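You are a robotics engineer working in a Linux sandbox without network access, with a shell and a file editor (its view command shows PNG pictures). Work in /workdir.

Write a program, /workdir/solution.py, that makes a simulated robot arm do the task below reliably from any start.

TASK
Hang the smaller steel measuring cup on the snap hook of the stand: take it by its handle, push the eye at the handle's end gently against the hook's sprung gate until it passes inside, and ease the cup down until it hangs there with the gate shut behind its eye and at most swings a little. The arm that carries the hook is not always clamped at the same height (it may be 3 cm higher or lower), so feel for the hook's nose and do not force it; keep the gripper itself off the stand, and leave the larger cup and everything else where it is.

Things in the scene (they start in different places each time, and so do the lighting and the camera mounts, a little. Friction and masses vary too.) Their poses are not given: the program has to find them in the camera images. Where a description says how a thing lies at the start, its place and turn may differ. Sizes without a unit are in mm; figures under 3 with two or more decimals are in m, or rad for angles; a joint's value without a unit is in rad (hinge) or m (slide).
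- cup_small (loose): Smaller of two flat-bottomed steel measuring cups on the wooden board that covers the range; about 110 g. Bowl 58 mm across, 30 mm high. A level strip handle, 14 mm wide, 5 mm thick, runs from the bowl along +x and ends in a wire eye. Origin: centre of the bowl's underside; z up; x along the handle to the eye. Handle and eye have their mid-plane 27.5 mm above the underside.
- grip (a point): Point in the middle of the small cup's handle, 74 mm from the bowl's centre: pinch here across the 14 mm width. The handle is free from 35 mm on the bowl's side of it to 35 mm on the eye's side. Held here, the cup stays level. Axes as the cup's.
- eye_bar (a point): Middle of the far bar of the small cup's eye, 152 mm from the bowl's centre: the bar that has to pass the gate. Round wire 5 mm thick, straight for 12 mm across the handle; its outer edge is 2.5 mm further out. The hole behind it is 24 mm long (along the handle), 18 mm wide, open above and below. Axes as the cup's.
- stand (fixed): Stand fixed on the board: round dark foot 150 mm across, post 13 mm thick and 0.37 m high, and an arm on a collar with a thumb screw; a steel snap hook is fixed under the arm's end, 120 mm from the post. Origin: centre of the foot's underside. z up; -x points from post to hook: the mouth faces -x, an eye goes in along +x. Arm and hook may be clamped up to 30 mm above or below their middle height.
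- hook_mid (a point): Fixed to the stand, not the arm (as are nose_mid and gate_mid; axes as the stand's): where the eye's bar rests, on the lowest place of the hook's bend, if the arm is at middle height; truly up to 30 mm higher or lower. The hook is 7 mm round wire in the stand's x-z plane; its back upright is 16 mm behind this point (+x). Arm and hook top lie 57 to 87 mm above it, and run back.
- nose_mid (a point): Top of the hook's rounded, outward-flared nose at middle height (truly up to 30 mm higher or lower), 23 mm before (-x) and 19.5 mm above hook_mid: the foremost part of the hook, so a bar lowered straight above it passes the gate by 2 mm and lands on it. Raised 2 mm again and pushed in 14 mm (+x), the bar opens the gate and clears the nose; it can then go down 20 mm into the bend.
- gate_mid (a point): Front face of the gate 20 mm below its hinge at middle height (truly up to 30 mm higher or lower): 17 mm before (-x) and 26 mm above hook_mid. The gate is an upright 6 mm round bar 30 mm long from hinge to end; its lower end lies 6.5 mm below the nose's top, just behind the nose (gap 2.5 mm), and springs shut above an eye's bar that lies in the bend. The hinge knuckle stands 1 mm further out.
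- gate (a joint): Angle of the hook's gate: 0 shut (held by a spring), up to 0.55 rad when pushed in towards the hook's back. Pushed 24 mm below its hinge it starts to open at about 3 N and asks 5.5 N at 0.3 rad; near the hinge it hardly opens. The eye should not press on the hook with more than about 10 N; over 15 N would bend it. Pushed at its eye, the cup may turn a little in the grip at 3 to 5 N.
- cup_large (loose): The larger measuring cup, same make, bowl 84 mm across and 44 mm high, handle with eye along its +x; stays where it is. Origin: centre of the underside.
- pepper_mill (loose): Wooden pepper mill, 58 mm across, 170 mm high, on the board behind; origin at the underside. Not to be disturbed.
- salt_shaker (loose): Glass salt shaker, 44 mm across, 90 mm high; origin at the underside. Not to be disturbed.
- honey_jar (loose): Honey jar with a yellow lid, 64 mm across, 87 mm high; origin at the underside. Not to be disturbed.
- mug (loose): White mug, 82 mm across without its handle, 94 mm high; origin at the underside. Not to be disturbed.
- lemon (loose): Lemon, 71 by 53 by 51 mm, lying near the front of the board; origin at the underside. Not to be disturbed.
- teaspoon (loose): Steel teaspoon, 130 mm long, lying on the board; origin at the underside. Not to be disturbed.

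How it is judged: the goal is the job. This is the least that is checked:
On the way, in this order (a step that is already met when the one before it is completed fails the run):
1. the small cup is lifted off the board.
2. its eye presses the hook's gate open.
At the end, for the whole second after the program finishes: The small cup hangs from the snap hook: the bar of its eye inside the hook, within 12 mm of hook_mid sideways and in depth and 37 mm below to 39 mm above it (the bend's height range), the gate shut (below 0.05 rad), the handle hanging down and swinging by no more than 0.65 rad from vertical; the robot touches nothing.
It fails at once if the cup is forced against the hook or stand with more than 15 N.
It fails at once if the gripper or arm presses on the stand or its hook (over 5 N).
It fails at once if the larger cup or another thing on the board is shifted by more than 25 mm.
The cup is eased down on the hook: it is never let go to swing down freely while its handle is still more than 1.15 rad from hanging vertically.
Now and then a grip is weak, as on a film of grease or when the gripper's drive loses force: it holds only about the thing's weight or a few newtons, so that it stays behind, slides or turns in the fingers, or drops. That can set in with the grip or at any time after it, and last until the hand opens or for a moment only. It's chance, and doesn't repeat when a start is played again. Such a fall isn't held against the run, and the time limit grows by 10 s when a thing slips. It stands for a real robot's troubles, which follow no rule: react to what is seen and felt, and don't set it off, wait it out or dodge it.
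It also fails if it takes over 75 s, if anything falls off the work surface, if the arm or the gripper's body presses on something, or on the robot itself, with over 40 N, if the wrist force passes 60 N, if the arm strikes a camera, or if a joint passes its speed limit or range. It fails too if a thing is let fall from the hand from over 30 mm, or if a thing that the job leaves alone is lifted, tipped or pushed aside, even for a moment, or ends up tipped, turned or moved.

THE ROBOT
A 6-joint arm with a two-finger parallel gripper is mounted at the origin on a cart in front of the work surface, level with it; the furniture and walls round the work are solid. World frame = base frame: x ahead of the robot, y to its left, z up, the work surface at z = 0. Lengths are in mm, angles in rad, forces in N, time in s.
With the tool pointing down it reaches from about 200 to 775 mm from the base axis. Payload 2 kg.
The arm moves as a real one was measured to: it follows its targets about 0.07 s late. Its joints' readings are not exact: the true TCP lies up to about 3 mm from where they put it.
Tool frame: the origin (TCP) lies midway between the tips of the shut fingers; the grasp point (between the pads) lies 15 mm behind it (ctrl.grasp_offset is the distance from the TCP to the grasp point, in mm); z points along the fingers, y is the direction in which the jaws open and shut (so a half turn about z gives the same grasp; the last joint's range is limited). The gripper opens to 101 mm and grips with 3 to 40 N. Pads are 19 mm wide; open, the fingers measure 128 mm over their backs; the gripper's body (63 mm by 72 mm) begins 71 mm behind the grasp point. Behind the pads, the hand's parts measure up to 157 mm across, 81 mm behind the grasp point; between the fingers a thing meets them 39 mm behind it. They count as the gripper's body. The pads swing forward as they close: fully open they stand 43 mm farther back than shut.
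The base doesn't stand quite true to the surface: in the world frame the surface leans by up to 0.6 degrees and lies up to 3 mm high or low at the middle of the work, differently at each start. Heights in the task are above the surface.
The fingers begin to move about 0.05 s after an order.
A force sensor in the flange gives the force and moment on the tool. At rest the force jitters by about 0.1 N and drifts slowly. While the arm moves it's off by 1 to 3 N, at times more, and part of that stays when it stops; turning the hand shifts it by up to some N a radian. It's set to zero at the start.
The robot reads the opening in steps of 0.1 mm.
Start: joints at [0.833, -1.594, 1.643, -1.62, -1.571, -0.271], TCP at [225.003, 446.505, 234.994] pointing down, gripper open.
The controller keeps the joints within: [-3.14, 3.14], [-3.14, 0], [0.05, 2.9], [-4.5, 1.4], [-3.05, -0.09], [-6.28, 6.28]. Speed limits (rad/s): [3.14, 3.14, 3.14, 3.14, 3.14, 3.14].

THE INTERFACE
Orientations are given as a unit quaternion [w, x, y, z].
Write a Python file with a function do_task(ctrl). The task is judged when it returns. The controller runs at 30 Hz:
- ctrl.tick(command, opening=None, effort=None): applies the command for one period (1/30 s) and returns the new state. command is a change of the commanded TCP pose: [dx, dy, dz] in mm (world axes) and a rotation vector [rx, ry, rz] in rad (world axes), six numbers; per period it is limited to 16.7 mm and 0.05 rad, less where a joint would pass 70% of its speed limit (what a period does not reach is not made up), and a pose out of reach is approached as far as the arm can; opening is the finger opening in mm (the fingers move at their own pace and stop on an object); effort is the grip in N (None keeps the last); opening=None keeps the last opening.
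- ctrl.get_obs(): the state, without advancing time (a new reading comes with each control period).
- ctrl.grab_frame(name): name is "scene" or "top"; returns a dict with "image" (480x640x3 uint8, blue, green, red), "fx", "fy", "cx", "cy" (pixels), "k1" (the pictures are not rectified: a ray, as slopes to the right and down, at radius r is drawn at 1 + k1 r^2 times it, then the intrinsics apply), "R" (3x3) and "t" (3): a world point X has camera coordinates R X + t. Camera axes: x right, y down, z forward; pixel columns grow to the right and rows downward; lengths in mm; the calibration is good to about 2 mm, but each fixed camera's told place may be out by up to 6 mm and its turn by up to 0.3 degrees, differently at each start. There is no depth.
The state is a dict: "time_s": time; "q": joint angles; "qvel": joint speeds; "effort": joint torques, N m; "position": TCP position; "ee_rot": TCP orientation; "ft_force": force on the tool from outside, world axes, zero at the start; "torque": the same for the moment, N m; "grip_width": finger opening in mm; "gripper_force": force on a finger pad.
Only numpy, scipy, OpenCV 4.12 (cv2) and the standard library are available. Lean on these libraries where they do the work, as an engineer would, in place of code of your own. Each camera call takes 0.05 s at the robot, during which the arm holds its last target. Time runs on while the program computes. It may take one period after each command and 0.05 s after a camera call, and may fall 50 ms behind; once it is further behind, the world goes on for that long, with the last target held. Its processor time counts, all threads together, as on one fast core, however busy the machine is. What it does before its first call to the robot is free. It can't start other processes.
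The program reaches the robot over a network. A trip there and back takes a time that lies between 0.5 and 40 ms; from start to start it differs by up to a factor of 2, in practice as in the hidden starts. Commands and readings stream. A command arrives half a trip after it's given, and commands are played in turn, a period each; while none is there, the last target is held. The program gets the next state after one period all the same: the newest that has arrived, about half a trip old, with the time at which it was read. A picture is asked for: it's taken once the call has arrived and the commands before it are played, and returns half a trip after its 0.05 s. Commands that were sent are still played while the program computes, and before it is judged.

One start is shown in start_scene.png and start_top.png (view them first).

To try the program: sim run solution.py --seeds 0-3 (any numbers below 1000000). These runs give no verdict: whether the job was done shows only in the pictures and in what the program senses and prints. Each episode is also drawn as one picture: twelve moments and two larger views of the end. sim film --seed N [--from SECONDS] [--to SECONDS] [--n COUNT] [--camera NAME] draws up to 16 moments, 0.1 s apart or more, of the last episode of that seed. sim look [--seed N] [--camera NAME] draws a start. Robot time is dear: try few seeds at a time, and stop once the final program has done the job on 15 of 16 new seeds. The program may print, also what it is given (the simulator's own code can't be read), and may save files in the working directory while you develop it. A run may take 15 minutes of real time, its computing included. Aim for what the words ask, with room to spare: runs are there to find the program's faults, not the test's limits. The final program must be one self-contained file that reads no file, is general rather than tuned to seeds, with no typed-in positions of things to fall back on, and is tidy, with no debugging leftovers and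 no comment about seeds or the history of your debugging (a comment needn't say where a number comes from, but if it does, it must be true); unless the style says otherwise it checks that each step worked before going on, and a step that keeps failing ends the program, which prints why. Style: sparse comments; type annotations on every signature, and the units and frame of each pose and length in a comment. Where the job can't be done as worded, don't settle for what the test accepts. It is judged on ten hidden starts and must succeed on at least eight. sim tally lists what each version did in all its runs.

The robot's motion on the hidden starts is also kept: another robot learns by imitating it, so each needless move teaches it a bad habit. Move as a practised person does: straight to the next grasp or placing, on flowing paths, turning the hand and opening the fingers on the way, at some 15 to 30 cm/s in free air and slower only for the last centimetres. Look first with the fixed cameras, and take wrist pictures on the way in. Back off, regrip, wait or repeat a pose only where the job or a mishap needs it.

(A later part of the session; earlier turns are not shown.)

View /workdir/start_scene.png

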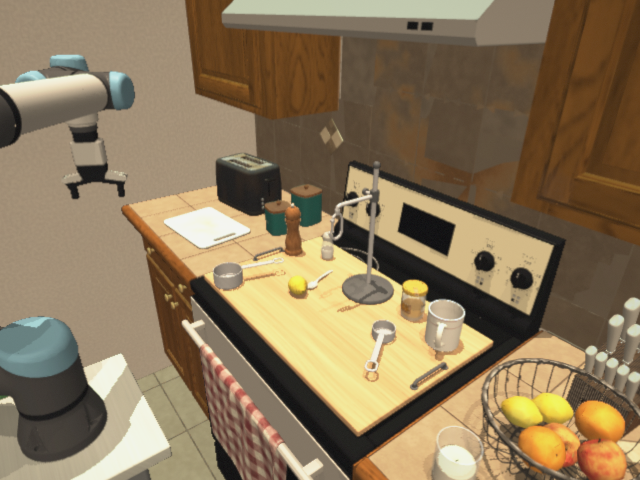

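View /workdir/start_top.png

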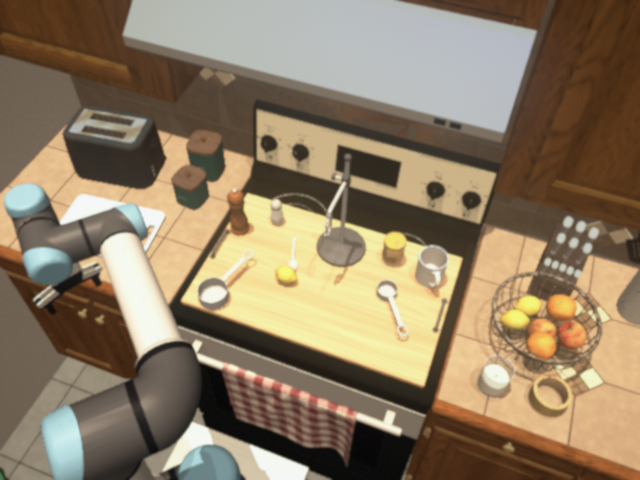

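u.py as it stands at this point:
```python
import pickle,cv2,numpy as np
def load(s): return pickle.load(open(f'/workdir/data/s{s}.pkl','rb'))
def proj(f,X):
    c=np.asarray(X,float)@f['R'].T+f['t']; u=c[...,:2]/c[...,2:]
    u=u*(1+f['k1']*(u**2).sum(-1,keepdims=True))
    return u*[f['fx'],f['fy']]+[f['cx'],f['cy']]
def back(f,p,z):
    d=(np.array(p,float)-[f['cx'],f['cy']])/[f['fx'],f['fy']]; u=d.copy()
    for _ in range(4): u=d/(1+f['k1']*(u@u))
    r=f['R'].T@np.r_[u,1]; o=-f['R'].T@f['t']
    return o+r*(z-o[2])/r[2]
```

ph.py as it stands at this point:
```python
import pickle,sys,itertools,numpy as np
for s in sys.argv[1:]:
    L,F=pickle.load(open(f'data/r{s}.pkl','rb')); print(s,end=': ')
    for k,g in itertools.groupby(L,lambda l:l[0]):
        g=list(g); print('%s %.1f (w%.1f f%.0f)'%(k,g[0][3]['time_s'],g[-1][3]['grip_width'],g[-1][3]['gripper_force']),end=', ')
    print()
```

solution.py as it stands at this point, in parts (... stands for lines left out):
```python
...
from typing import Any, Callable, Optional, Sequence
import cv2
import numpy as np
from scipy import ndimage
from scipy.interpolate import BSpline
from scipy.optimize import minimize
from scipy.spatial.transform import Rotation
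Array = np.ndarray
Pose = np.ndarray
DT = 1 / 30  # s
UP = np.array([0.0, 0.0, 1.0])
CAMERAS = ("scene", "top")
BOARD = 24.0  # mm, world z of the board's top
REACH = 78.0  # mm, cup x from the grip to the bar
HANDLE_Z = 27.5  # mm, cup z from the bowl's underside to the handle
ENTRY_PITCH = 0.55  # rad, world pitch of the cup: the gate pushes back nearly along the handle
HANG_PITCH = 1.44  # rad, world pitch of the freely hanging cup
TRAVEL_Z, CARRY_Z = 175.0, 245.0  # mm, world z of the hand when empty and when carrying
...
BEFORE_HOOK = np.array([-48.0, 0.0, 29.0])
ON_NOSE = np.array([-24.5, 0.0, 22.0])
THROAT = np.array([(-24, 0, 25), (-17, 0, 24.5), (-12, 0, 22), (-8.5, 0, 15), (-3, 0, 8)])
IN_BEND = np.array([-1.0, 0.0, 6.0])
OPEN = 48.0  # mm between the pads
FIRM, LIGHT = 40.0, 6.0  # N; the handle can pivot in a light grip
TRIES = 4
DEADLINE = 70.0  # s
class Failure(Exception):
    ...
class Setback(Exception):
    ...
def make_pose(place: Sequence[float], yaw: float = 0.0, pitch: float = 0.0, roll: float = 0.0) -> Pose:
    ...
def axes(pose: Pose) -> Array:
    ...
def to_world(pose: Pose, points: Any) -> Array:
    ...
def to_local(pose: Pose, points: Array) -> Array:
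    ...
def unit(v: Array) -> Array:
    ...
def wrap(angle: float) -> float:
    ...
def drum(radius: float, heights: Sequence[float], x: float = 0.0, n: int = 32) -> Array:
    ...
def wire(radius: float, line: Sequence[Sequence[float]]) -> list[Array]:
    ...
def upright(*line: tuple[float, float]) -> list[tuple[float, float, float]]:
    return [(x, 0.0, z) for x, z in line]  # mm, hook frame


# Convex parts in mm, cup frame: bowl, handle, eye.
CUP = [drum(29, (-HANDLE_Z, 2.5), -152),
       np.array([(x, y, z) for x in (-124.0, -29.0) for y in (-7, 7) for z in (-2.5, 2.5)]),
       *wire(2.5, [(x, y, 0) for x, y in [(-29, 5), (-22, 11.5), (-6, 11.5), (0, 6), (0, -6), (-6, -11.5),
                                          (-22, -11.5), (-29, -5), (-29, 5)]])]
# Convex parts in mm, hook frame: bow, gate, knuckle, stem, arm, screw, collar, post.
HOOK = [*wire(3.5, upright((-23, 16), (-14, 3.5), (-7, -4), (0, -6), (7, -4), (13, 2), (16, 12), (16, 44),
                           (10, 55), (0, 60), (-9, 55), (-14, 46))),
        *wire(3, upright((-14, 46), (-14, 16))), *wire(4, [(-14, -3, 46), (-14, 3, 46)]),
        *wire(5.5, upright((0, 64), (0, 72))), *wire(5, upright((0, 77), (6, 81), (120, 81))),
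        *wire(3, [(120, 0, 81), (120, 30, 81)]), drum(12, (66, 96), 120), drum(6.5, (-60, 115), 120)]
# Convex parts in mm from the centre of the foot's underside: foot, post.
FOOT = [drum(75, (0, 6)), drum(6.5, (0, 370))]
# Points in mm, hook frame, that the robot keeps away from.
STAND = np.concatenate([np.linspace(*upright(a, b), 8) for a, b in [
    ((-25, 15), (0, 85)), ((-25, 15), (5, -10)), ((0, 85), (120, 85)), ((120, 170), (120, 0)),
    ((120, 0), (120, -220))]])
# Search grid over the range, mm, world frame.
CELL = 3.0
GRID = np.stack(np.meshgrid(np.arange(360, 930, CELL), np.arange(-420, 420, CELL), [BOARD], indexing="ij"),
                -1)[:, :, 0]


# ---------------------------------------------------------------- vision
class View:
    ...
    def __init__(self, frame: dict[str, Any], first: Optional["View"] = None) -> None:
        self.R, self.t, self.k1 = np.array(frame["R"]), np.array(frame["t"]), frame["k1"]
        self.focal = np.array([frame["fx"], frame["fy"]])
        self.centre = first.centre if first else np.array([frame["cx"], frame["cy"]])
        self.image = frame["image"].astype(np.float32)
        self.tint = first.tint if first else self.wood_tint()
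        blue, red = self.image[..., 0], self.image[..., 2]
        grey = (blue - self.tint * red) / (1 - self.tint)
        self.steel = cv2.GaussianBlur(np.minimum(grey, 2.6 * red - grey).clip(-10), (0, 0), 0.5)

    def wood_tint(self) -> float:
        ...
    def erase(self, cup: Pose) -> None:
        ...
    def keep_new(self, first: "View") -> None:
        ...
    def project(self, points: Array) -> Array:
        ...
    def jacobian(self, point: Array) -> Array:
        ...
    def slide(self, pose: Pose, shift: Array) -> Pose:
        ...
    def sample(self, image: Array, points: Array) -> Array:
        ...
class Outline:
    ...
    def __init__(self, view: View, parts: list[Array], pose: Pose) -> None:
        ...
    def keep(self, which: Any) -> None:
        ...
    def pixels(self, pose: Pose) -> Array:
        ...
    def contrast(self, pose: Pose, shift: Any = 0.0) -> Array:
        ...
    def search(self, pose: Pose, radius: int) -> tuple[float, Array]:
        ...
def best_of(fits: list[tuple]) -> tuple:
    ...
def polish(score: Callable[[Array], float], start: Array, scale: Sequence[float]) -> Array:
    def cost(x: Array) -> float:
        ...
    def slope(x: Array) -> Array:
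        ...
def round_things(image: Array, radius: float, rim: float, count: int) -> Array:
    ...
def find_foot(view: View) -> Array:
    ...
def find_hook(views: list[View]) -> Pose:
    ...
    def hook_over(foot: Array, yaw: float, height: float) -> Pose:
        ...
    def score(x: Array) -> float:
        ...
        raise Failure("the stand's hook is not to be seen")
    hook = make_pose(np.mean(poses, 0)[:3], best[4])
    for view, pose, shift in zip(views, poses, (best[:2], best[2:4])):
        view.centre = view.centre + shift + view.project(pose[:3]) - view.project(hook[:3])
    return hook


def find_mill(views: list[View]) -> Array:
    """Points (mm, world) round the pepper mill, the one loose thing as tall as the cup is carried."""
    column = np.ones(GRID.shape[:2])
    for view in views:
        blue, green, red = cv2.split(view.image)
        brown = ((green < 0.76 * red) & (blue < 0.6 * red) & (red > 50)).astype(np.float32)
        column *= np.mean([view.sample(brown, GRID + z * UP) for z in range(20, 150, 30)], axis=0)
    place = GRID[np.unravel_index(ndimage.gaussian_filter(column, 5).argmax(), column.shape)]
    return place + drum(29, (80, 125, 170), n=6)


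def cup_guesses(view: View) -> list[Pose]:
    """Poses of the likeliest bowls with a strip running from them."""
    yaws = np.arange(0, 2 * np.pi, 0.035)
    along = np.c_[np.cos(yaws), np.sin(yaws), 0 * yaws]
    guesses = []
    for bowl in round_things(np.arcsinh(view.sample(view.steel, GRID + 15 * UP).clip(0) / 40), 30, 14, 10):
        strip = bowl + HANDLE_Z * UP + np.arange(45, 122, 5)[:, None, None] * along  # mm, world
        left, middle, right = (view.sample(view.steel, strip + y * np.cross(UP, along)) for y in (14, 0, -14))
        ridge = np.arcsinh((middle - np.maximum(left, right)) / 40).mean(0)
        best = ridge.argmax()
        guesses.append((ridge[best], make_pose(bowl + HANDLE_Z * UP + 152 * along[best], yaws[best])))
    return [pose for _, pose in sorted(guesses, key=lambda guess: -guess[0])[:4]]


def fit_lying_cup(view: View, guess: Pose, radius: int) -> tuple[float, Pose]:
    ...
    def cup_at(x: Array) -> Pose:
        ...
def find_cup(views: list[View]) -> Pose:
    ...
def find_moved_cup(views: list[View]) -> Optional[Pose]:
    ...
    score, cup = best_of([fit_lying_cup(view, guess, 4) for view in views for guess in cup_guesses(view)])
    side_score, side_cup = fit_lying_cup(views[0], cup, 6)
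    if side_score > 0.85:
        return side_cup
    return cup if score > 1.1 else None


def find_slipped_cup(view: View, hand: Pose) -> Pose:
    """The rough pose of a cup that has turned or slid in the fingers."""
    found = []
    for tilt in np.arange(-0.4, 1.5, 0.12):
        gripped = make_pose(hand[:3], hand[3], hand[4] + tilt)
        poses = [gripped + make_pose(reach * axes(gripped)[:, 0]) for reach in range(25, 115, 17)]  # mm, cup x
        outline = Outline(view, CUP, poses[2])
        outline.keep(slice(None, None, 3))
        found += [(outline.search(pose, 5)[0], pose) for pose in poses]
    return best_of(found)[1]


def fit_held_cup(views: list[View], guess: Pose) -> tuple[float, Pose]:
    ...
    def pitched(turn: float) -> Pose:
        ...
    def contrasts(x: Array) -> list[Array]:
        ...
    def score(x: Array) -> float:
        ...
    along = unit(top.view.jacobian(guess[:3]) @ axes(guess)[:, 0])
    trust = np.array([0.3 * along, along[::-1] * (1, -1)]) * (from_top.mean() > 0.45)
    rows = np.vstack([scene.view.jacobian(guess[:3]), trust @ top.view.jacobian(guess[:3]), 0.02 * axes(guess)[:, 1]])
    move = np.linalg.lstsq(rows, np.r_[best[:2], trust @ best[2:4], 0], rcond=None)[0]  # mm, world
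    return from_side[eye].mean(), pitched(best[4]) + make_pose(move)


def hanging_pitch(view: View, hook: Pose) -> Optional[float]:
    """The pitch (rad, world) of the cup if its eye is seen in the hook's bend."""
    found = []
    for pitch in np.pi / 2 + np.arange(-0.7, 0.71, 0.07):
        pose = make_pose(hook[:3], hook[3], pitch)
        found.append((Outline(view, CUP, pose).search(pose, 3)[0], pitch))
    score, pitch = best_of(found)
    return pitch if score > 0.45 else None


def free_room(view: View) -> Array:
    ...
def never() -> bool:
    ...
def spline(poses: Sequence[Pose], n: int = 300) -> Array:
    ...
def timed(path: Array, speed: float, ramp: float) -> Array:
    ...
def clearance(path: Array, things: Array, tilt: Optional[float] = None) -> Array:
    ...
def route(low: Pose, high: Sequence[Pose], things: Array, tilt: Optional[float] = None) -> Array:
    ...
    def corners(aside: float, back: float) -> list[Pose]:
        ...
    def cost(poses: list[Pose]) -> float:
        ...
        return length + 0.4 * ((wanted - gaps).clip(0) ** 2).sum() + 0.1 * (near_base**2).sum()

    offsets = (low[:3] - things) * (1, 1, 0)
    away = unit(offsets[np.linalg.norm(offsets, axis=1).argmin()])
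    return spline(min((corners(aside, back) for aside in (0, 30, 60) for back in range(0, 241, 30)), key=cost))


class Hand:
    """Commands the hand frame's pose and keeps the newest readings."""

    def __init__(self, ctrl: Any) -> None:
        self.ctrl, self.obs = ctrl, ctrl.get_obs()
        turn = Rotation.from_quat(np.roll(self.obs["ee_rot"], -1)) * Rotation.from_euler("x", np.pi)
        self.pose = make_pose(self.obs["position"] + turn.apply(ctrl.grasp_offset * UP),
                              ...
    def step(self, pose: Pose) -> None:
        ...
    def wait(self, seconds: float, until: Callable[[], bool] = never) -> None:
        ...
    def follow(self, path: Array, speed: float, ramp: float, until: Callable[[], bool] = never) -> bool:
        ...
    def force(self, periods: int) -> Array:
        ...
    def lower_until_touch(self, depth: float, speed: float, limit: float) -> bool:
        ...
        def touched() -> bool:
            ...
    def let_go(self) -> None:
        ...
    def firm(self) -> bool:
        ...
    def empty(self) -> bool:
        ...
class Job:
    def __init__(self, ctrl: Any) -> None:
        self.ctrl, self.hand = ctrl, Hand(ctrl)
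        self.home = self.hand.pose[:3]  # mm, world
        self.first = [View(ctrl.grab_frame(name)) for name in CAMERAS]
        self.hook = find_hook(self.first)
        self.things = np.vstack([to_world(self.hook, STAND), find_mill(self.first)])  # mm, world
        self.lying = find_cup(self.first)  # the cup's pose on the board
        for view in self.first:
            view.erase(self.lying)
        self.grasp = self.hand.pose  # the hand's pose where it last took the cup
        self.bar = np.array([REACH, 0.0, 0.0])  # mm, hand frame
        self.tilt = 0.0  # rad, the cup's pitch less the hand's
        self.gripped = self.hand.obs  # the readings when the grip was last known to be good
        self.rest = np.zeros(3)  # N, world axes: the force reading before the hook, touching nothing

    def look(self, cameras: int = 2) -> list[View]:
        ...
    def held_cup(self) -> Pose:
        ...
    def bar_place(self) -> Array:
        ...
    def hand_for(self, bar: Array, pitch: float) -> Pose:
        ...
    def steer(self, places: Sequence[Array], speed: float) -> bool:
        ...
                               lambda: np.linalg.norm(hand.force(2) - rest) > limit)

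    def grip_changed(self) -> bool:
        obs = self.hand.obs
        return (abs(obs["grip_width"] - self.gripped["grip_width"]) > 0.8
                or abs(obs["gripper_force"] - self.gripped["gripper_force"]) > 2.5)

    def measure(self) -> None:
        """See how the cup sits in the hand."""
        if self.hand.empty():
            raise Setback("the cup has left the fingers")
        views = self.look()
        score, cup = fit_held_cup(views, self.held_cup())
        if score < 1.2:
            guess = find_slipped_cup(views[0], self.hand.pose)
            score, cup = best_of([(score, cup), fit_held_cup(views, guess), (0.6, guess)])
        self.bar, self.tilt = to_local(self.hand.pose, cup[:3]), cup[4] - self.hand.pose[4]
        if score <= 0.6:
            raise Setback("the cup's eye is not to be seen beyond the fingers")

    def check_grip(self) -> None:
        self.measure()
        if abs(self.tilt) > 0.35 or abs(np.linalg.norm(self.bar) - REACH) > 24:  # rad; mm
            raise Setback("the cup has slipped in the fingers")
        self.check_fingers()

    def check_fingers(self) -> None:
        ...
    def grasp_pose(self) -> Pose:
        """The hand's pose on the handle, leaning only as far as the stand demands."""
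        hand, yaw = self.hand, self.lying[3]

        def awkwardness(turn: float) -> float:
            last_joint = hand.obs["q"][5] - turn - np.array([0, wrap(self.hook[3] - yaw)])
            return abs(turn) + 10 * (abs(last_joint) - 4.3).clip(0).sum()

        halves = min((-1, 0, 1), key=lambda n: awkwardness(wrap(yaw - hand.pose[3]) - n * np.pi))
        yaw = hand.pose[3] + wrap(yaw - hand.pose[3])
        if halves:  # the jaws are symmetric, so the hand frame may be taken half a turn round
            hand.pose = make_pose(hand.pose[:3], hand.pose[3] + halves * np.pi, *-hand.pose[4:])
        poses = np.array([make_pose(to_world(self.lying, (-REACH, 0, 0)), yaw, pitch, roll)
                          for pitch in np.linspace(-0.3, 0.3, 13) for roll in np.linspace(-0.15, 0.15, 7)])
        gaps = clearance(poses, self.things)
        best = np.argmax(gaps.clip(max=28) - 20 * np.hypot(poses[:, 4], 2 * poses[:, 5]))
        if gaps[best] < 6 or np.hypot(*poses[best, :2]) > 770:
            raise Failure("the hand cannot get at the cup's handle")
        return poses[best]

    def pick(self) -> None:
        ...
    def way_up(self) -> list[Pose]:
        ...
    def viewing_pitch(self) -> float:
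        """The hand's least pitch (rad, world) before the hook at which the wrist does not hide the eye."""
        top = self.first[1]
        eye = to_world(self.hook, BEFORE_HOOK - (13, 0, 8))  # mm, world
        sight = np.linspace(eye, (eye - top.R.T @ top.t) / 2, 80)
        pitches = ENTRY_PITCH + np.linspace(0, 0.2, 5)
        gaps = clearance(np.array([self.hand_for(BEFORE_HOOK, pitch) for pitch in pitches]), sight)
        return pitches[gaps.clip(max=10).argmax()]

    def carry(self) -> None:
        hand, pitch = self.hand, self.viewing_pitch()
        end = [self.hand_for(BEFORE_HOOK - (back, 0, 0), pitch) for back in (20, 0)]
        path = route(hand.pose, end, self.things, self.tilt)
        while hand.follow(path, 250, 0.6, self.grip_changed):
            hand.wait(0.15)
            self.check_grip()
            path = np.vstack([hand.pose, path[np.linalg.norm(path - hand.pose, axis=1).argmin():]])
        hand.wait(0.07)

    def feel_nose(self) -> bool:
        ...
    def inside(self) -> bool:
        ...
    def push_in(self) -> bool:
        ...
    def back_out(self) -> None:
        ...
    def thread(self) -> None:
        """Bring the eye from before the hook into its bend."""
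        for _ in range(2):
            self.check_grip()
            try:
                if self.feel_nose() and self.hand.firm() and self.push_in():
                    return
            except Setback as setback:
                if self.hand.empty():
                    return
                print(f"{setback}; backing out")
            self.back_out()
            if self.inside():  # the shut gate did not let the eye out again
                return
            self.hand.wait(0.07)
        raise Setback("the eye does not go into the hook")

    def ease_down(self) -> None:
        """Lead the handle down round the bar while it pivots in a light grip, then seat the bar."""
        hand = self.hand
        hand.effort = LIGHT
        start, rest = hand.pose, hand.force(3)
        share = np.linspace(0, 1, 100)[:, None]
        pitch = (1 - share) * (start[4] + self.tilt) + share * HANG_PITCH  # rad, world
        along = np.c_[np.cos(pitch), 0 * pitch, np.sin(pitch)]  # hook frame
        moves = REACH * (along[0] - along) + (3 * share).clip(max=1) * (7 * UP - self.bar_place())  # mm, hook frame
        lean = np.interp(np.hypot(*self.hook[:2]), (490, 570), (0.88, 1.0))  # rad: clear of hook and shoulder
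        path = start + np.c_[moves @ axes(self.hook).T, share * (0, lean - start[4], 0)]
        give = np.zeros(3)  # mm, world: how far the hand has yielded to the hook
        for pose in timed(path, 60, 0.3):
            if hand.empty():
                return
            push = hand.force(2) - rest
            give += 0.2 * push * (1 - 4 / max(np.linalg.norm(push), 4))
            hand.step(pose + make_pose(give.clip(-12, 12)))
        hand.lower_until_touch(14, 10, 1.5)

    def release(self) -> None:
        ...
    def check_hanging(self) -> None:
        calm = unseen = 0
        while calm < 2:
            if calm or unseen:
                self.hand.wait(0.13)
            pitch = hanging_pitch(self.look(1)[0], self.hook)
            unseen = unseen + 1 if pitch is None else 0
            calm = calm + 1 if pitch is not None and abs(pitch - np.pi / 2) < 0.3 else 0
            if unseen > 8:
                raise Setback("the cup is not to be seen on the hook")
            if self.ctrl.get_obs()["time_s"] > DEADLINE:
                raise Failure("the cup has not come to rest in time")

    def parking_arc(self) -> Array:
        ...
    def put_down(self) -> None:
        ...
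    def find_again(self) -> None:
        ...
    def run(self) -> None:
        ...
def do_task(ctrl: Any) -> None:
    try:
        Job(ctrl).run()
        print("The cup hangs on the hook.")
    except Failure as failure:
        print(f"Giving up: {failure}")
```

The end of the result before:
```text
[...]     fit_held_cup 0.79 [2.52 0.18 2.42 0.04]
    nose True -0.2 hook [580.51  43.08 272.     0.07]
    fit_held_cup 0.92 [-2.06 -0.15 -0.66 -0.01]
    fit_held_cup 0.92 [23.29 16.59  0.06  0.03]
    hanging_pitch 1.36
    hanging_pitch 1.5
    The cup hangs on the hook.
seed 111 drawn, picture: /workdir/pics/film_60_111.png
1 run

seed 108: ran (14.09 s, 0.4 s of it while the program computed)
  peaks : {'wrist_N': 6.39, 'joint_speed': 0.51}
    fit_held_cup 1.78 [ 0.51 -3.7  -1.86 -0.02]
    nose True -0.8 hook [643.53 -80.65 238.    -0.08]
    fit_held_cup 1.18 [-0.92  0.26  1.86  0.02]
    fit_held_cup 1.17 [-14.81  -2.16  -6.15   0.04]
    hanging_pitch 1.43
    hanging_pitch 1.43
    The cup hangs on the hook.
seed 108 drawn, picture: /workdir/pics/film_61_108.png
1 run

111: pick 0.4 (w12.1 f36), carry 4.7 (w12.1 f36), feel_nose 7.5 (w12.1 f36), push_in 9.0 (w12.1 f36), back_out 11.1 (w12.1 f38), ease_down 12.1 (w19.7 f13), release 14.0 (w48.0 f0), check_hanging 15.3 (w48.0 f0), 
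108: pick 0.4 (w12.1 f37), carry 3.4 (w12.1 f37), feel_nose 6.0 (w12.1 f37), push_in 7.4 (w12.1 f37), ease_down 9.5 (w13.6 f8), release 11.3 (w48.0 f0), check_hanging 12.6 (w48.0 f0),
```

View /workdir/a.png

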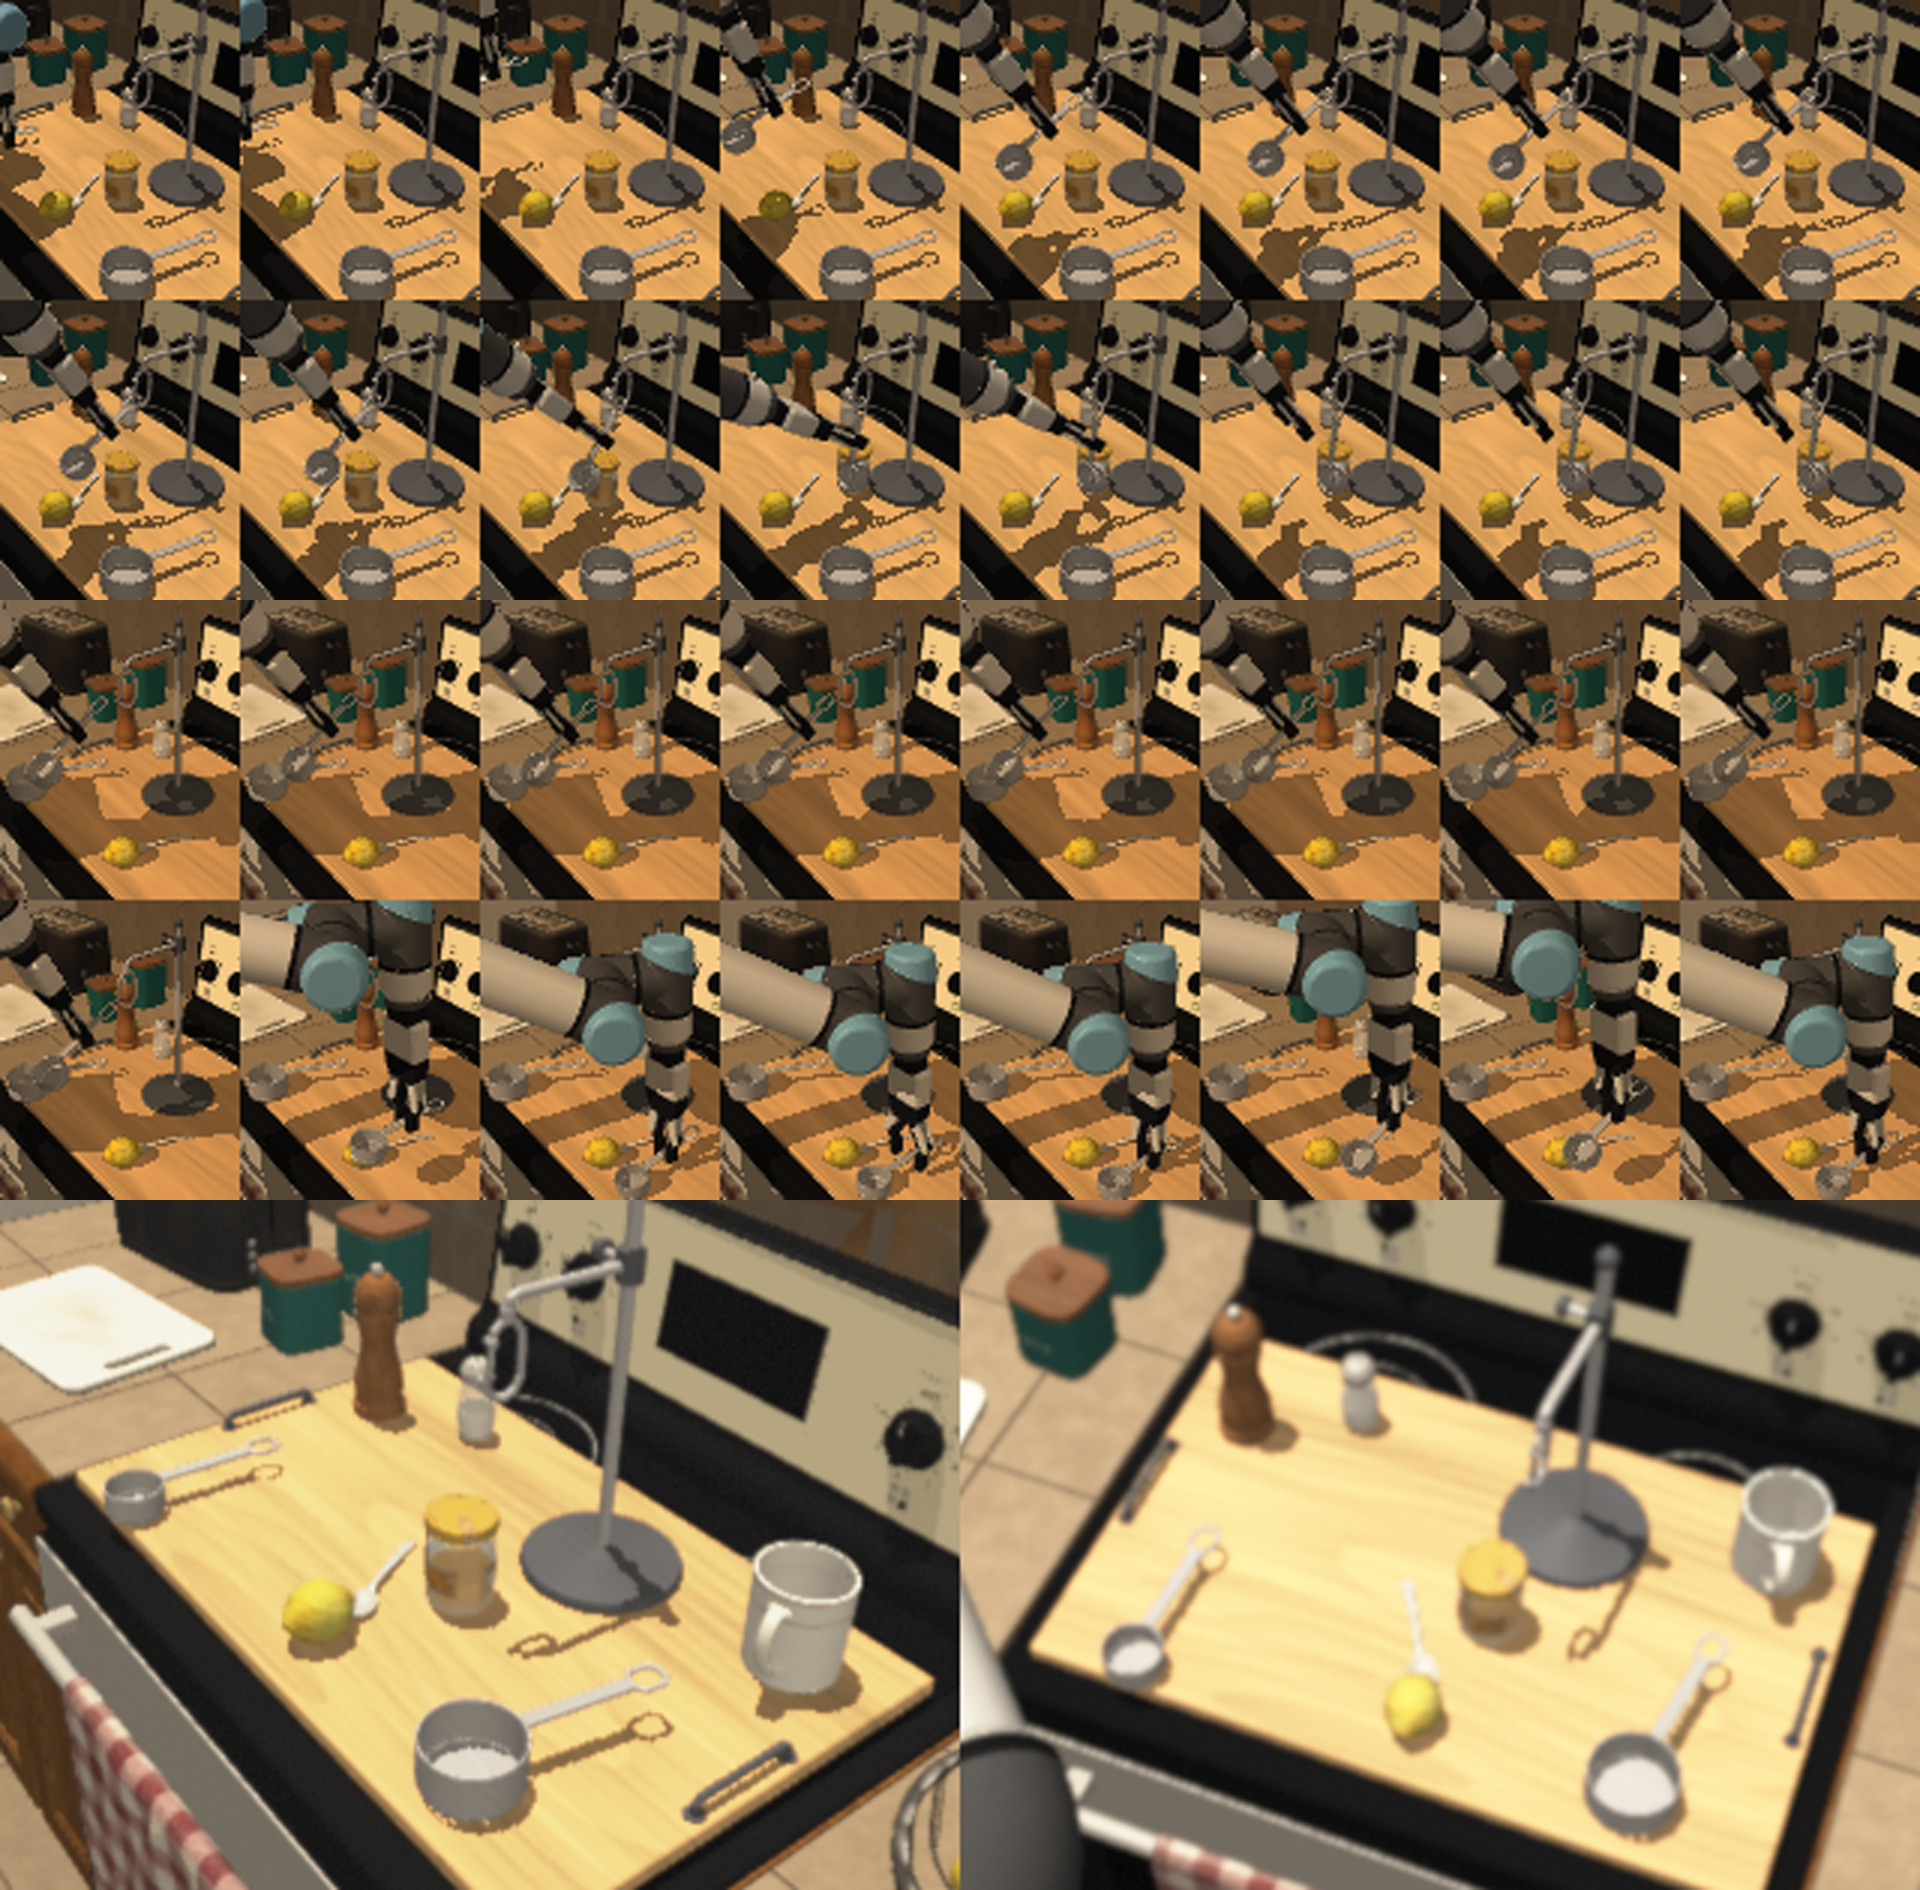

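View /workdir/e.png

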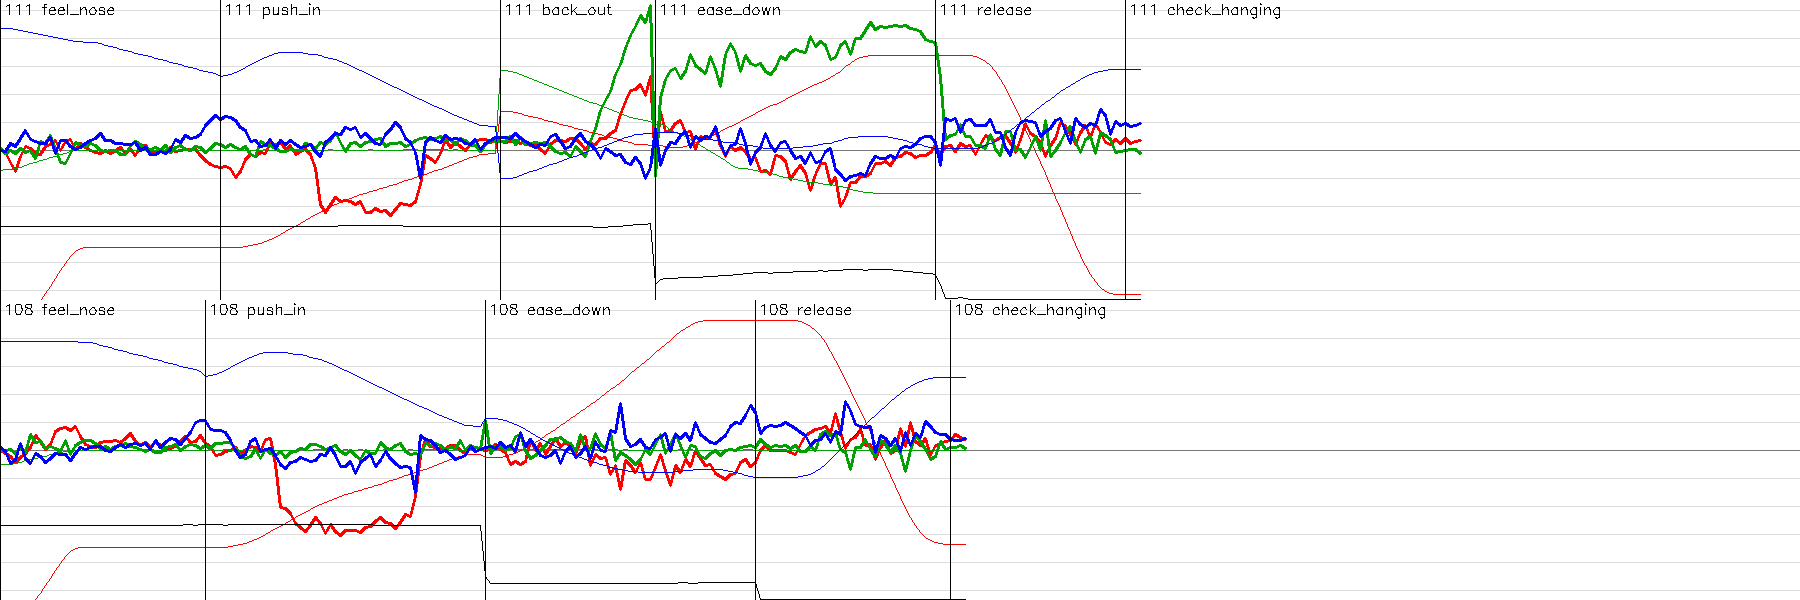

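```bash
cd /workdir; python3 - <<'E'
s=open('solution.py').read()
def rep(a,b,n=1):
    global s
    assert s.count(a)==n,(a,s.count(a))
    s=s.replace(a,b)
a=s.index('def find_mill');b=s.index('def cup_guesses')
s=s[:a]+'''def find_props(views: list[View]) -> dict[str, Array]:
    """Where each of PROPS stands (mm, world): the column that has its colour in both views."""
    columns = {name: np.ones(GRID.shape[:2]) for name in PROPS}
    for view in views:
        blue, green, red = cv2.split(view.image)
        brown = (green < 0.76 * red) & (blue < 0.6 * red) & (red > 50)
        yellow = (green - blue > 0.39 * red) & (green > 0.74 * red) & (red > 90)
        for name, mask in zip(PROPS, (brown, yellow, yellow, view.steel > 90)):
            levels = np.linspace(*PROPS[name][2], 5)
            columns[name] *= np.mean([view.sample(np.float32(mask), GRID + z * UP) for z in levels], axis=0) ** 2
    return {name: round_things(column, PROPS[name][0], 20, 1)[0] for name, column in columns.items()}


'''+s[b:]
rep('''# Search grid''','''# Radius, height and the span of heights that shows its colour, in mm above the board.
PROPS = {"pepper mill": (29, 170, (20, 140)), "honey jar": (32, 87, (80, 87)), "lemon": (30, 51, (22, 30)),
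         "mug": (41, 94, (10, 85))}
# Search grid''')
rep('''        self.things = np.vstack([to_world(self.hook, STAND), find_mill(self.first)])  # mm, world
''','''        props = find_props(self.first)
        mill = props["pepper mill"] + drum(29, (80, 125, 170), n=6)  # mm, world; the others are passed over
        self.things = np.vstack([to_world(self.hook, STAND), mill])  # mm, world
        self.last_pitch, self.in_the_way = swing_limit(self.hook, props)
''')
rep('''class Hand:''','''def swing_limit(hook: Pose, props: dict[str, Array]) -> tuple[float, Optional[str]]:
    """The pitch (rad, world) to which the hooked cup can be led down, and what stops it early, if anything."""
    for pitch in np.arange(0.85, HANG_PITCH, 0.02):
        bowl = to_world(make_pose(hook[:3] + 3 * UP, hook[3], pitch), CUP[0])  # mm, world
        for name, (radius, height, _) in PROPS.items():
            x, y, z = (bowl - props[name]).T
            if ((np.hypot(x, y) < radius) & (z < height)).any():
                return pitch - 0.07, name
    return HANG_PITCH, None


class Hand:''')
rep("share * HANG_PITCH","share * self.last_pitch")
rep("abs(pitch - np.pi / 2) < 0.3","self.last_pitch - 0.2 < pitch < HANG_PITCH + 0.25")
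rep('''        Job(ctrl).run()
        print("The cup hangs on the hook.")
''','''        job = Job(ctrl)
        job.run()
        print("The cup hangs on the hook.")
        if job.in_the_way:
            print(f"The {job.in_the_way} stands where the bowl would hang, so the cup may rest against it.")
''')
rep("gaps[best] < 6","gaps[best] < 0")
a=s.index('def find_slipped_cup');b=s.index('def hanging_pitch')
s=s[:a]+'''def find_slipped_cup(view: View, hand: Pose, aside: float) -> Pose:
    """The rough pose of a cup that has turned or slid in the plane y = aside (mm, hand frame)."""
    found = []
    for tilt in np.arange(-0.4, 1.5, 0.12):
        gripped = make_pose(to_world(hand, (0, aside, 0)), hand[3], hand[4] + tilt)
        poses = [gripped + make_pose(reach * axes(gripped)[:, 0]) for reach in range(25, 115, 17)]  # mm, cup x
        outline = Outline(view, CUP, poses[2])
        outline.keep(slice(None, None, 3))
        found += [(outline.search(pose, 5)[0], pose) for pose in poses]
    return best_of(found)[1]


def fit_held_cup(view: View, guess: Pose) -> tuple[float, Pose]:
    """The eye's score and the cup's pose from the side view; between the jaws it keeps to the guess's x-z plane."""
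    def pitched(turn: float) -> Pose:
        return guess + make_pose((0, 0, 0), 0, turn)

    def score(x: Array) -> float:
        return np.average(outline.contrast(pitched(x[2]), x[:2]), weights=1 + 3 * eye)

    outline = Outline(view, CUP, guess)
    outline.keep(abs(outline.points[:, 0] + REACH) > 14)
    eye = outline.points[:, 0] > -50
    _, shift, turn = best_of([(*outline.search(pitched(turn), 7), turn) for turn in np.arange(-0.12, 0.2, 0.06)])
    best = polish(score, np.append(shift, turn), (1, 1, 0.03))
    rows = np.vstack([view.jacobian(guess[:3]), axes(guess)[:, 1], 0.03 * np.eye(3)])
    move = np.linalg.lstsq(rows, np.pad(best[:2], (0, 4)), rcond=None)[0]  # mm, world
    return outline.contrast(pitched(best[2]), best[:2])[eye].mean(), pitched(best[2]) + make_pose(move)


def fit_depth(views: list[View], cup: Pose) -> Pose:
    """The held cup's pose moved along the side view's line of sight to where the top view shows its eye."""
    scene, top = views
    sight = cup[:3] - scene.place
    sight = make_pose(sight / (sight @ axes(cup)[:, 1]))  # mm, world, for each mm of cup y
    along = unit(top.jacobian(cup[:3]) @ axes(cup)[:, 0])  # the views may disagree a little along the handle
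    outline = Outline(top, CUP, cup)
    outline.keep(outline.points[:, 0] > -50)

    def score(x: Array) -> float:
        return outline.contrast(cup + x[0] * sight, x[1] * along).mean() - (x[0] / 40) ** 2 - (x[1] / 15) ** 2

    start = max(np.mgrid[-18:19:2.0, -3:4].reshape(2, -1).T, key=score)  # mm, cup y; px
    return cup + polish(score, start, (2, 1))[0] * sight


'''+s[b:]
rep('''        self.focal =''','''        self.place = -self.R.T @ self.t  # mm, world
        self.focal =''')
rep('''        top = self.first[1]
''','');rep("(eye - top.R.T @ top.t) / 2","(eye + self.first[1].place) / 2")
a=s.index('    def measure(');b=s.index('        if abs(self.tilt) > 0.35')
s=s[:a]+'''    def measure(self, cameras: int = 1) -> None:
        """See how the cup sits in the hand; the second camera adds its sideways place."""
        if self.hand.empty():
            raise Setback("the cup has left the fingers")
        views = self.look(cameras)
        score, cup = fit_held_cup(views[0], self.held_cup())
        if score < 1.0:
            guess = find_slipped_cup(views[0], self.hand.pose, self.bar[1])
            slipped_score, slipped = fit_held_cup(views[0], guess)
            if slipped_score > 1.2 * score or score < 0.5:
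                score, cup = slipped_score, slipped
        if score >= 0.5 and cameras == 2:
            cup = fit_depth(views, cup)
        self.bar, self.tilt = to_local(self.hand.pose, cup[:3]), cup[4] - self.hand.pose[4]
        if score < 0.5:
            raise Setback("the cup's eye is not to be seen beyond the fingers")

    def check_grip(self, cameras: int = 1) -> None:
        self.measure(cameras)
'''+s[b:]
rep('''            self.check_grip()
            try''','''            self.check_grip(cameras=2)
            try''')
open('solution.py','w').write(s)
t=open('tail.py').read()
open('tail.py','w').write(t+"_wrap('fit_depth',lambda r,v,g:to_local(g,r[:3]))\n")
E
python3 -m pyflakes solution.py; cat > t8.py <<'E'
import pickle
from solution import *
from u import load
np.set_printoptions(precision=1,suppress=True)
T=[]
for s in [0,2,3,4,5,6,7,9,10,11,108,111]:
    L,F=pickle.load(open(f'data/r{s}.pkl','rb')); V=[View(f[2]) for f in F[:2]]; h=find_hook(V); c=find_cup(V); [v.erase(c) for v in V]
    i=[i for i,f in enumerate(F) if f[0]=='measure' and f[1]=='scene'][-2]
    W=[View(F[i+k][2],V[k]) for k in (0,1)]; [w.keep_new(v) for w,v in zip(W,V)]
    sc,c=fit_held_cup(W[0],F[i][3]); c=fit_depth(W,c); print(s,round(sc,2),(c-F[i][3])[:3]); r=[]
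    for v in W:
        u=Outline(v,CUP,c).pixels(c); o=(v.project(c[:3])-(26,10)).astype(int)
        im=cv2.resize(v.image[o[1]:o[1]+40,o[0]:o[0]+40].astype('u1'),None,fx=6,fy=6,interpolation=cv2.INTER_CUBIC)
        for p in ((u-o+.5)*6).astype(int): cv2.circle(im,tuple(p),1,(0,0,255),-1)
        r.append(im)
    T.append(np.hstack(r))
A=np.vstack([np.hstack(T[i:i+4]) for i in (0,4,8)]); T=[]
for s in [*range(16),108,111]:
    V=[View(load(s)[c][0]) for c in CAMERAS] if s<16 else [View(f[2]) for f in pickle.load(open(f'data/r{s}.pkl','rb'))[1][:2]]
    h=find_hook(V); P=find_props(V); print(s,swing_limit(h,P),to_local(h,P['honey jar']) if s==108 else '',end='; '); im=V[0].image.astype('u1')
    for (n,(r,z,_)),col in zip(PROPS.items(),((255,0,0),(0,0,255),(0,160,0),(255,0,255))): cv2.polylines(im,[cv2.convexHull(np.rint(V[0].project(P[n]+drum(r,(0,z)))).astype('i4'))],1,col)
    T.append(im[170:410,190:510])
cv2.imwrite('a.png',np.vstack([A]+[np.hstack(T[i:i+6]) for i in (0,6,12)]))
E
python3 t8.py
```

View /workdir/a.png

```text
0 1.54 [4.9 3.3 3.3]
2 1.65 [ 8.8  6.8 -4.9]
3 1.76 [ 7.4 -3.9 -0.4]
4 1.72 [-2.2  0.9  1.4]
5 1.3 [ 8.4 -0.2  0.1]
6 1.94 [ 1.1  7.9 -4.5]
7 1.24 [ 6.7  7.6 -4.8]
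9 1.55 [ 3.1  6.  -4.7]
10 1.43 [ 5.4 10.3 -1.1]
11 1.55 [-4.7 -4.1 -1.1]
108 1.78 [ 0.6 -3.6 -1.9]
111 0.8 [-0.7 -4.9  1.6]
0 (1.44, None) ; 1 (1.44, None) ; 2 (1.44, None) ; 3 (1.44, None) ; 4 (1.44, None) ; 5 (1.44, None) ; 6 (1.44, None) ; 7 (1.44, None) ; 8 (1.44, None) ; 9 (1.44, None) ; 10 (1.44, None) ; 11 (1.44, None) ; 12 (1.44, None) ; 13 (1.44, None) ; 14 (1.44, None) ; 15 (1.44, None) ; 108 (np.float64(0.9600000000000002), 'honey jar') [ -18.8   28.2 -214. ]; 111 (1.44, None) ;
```

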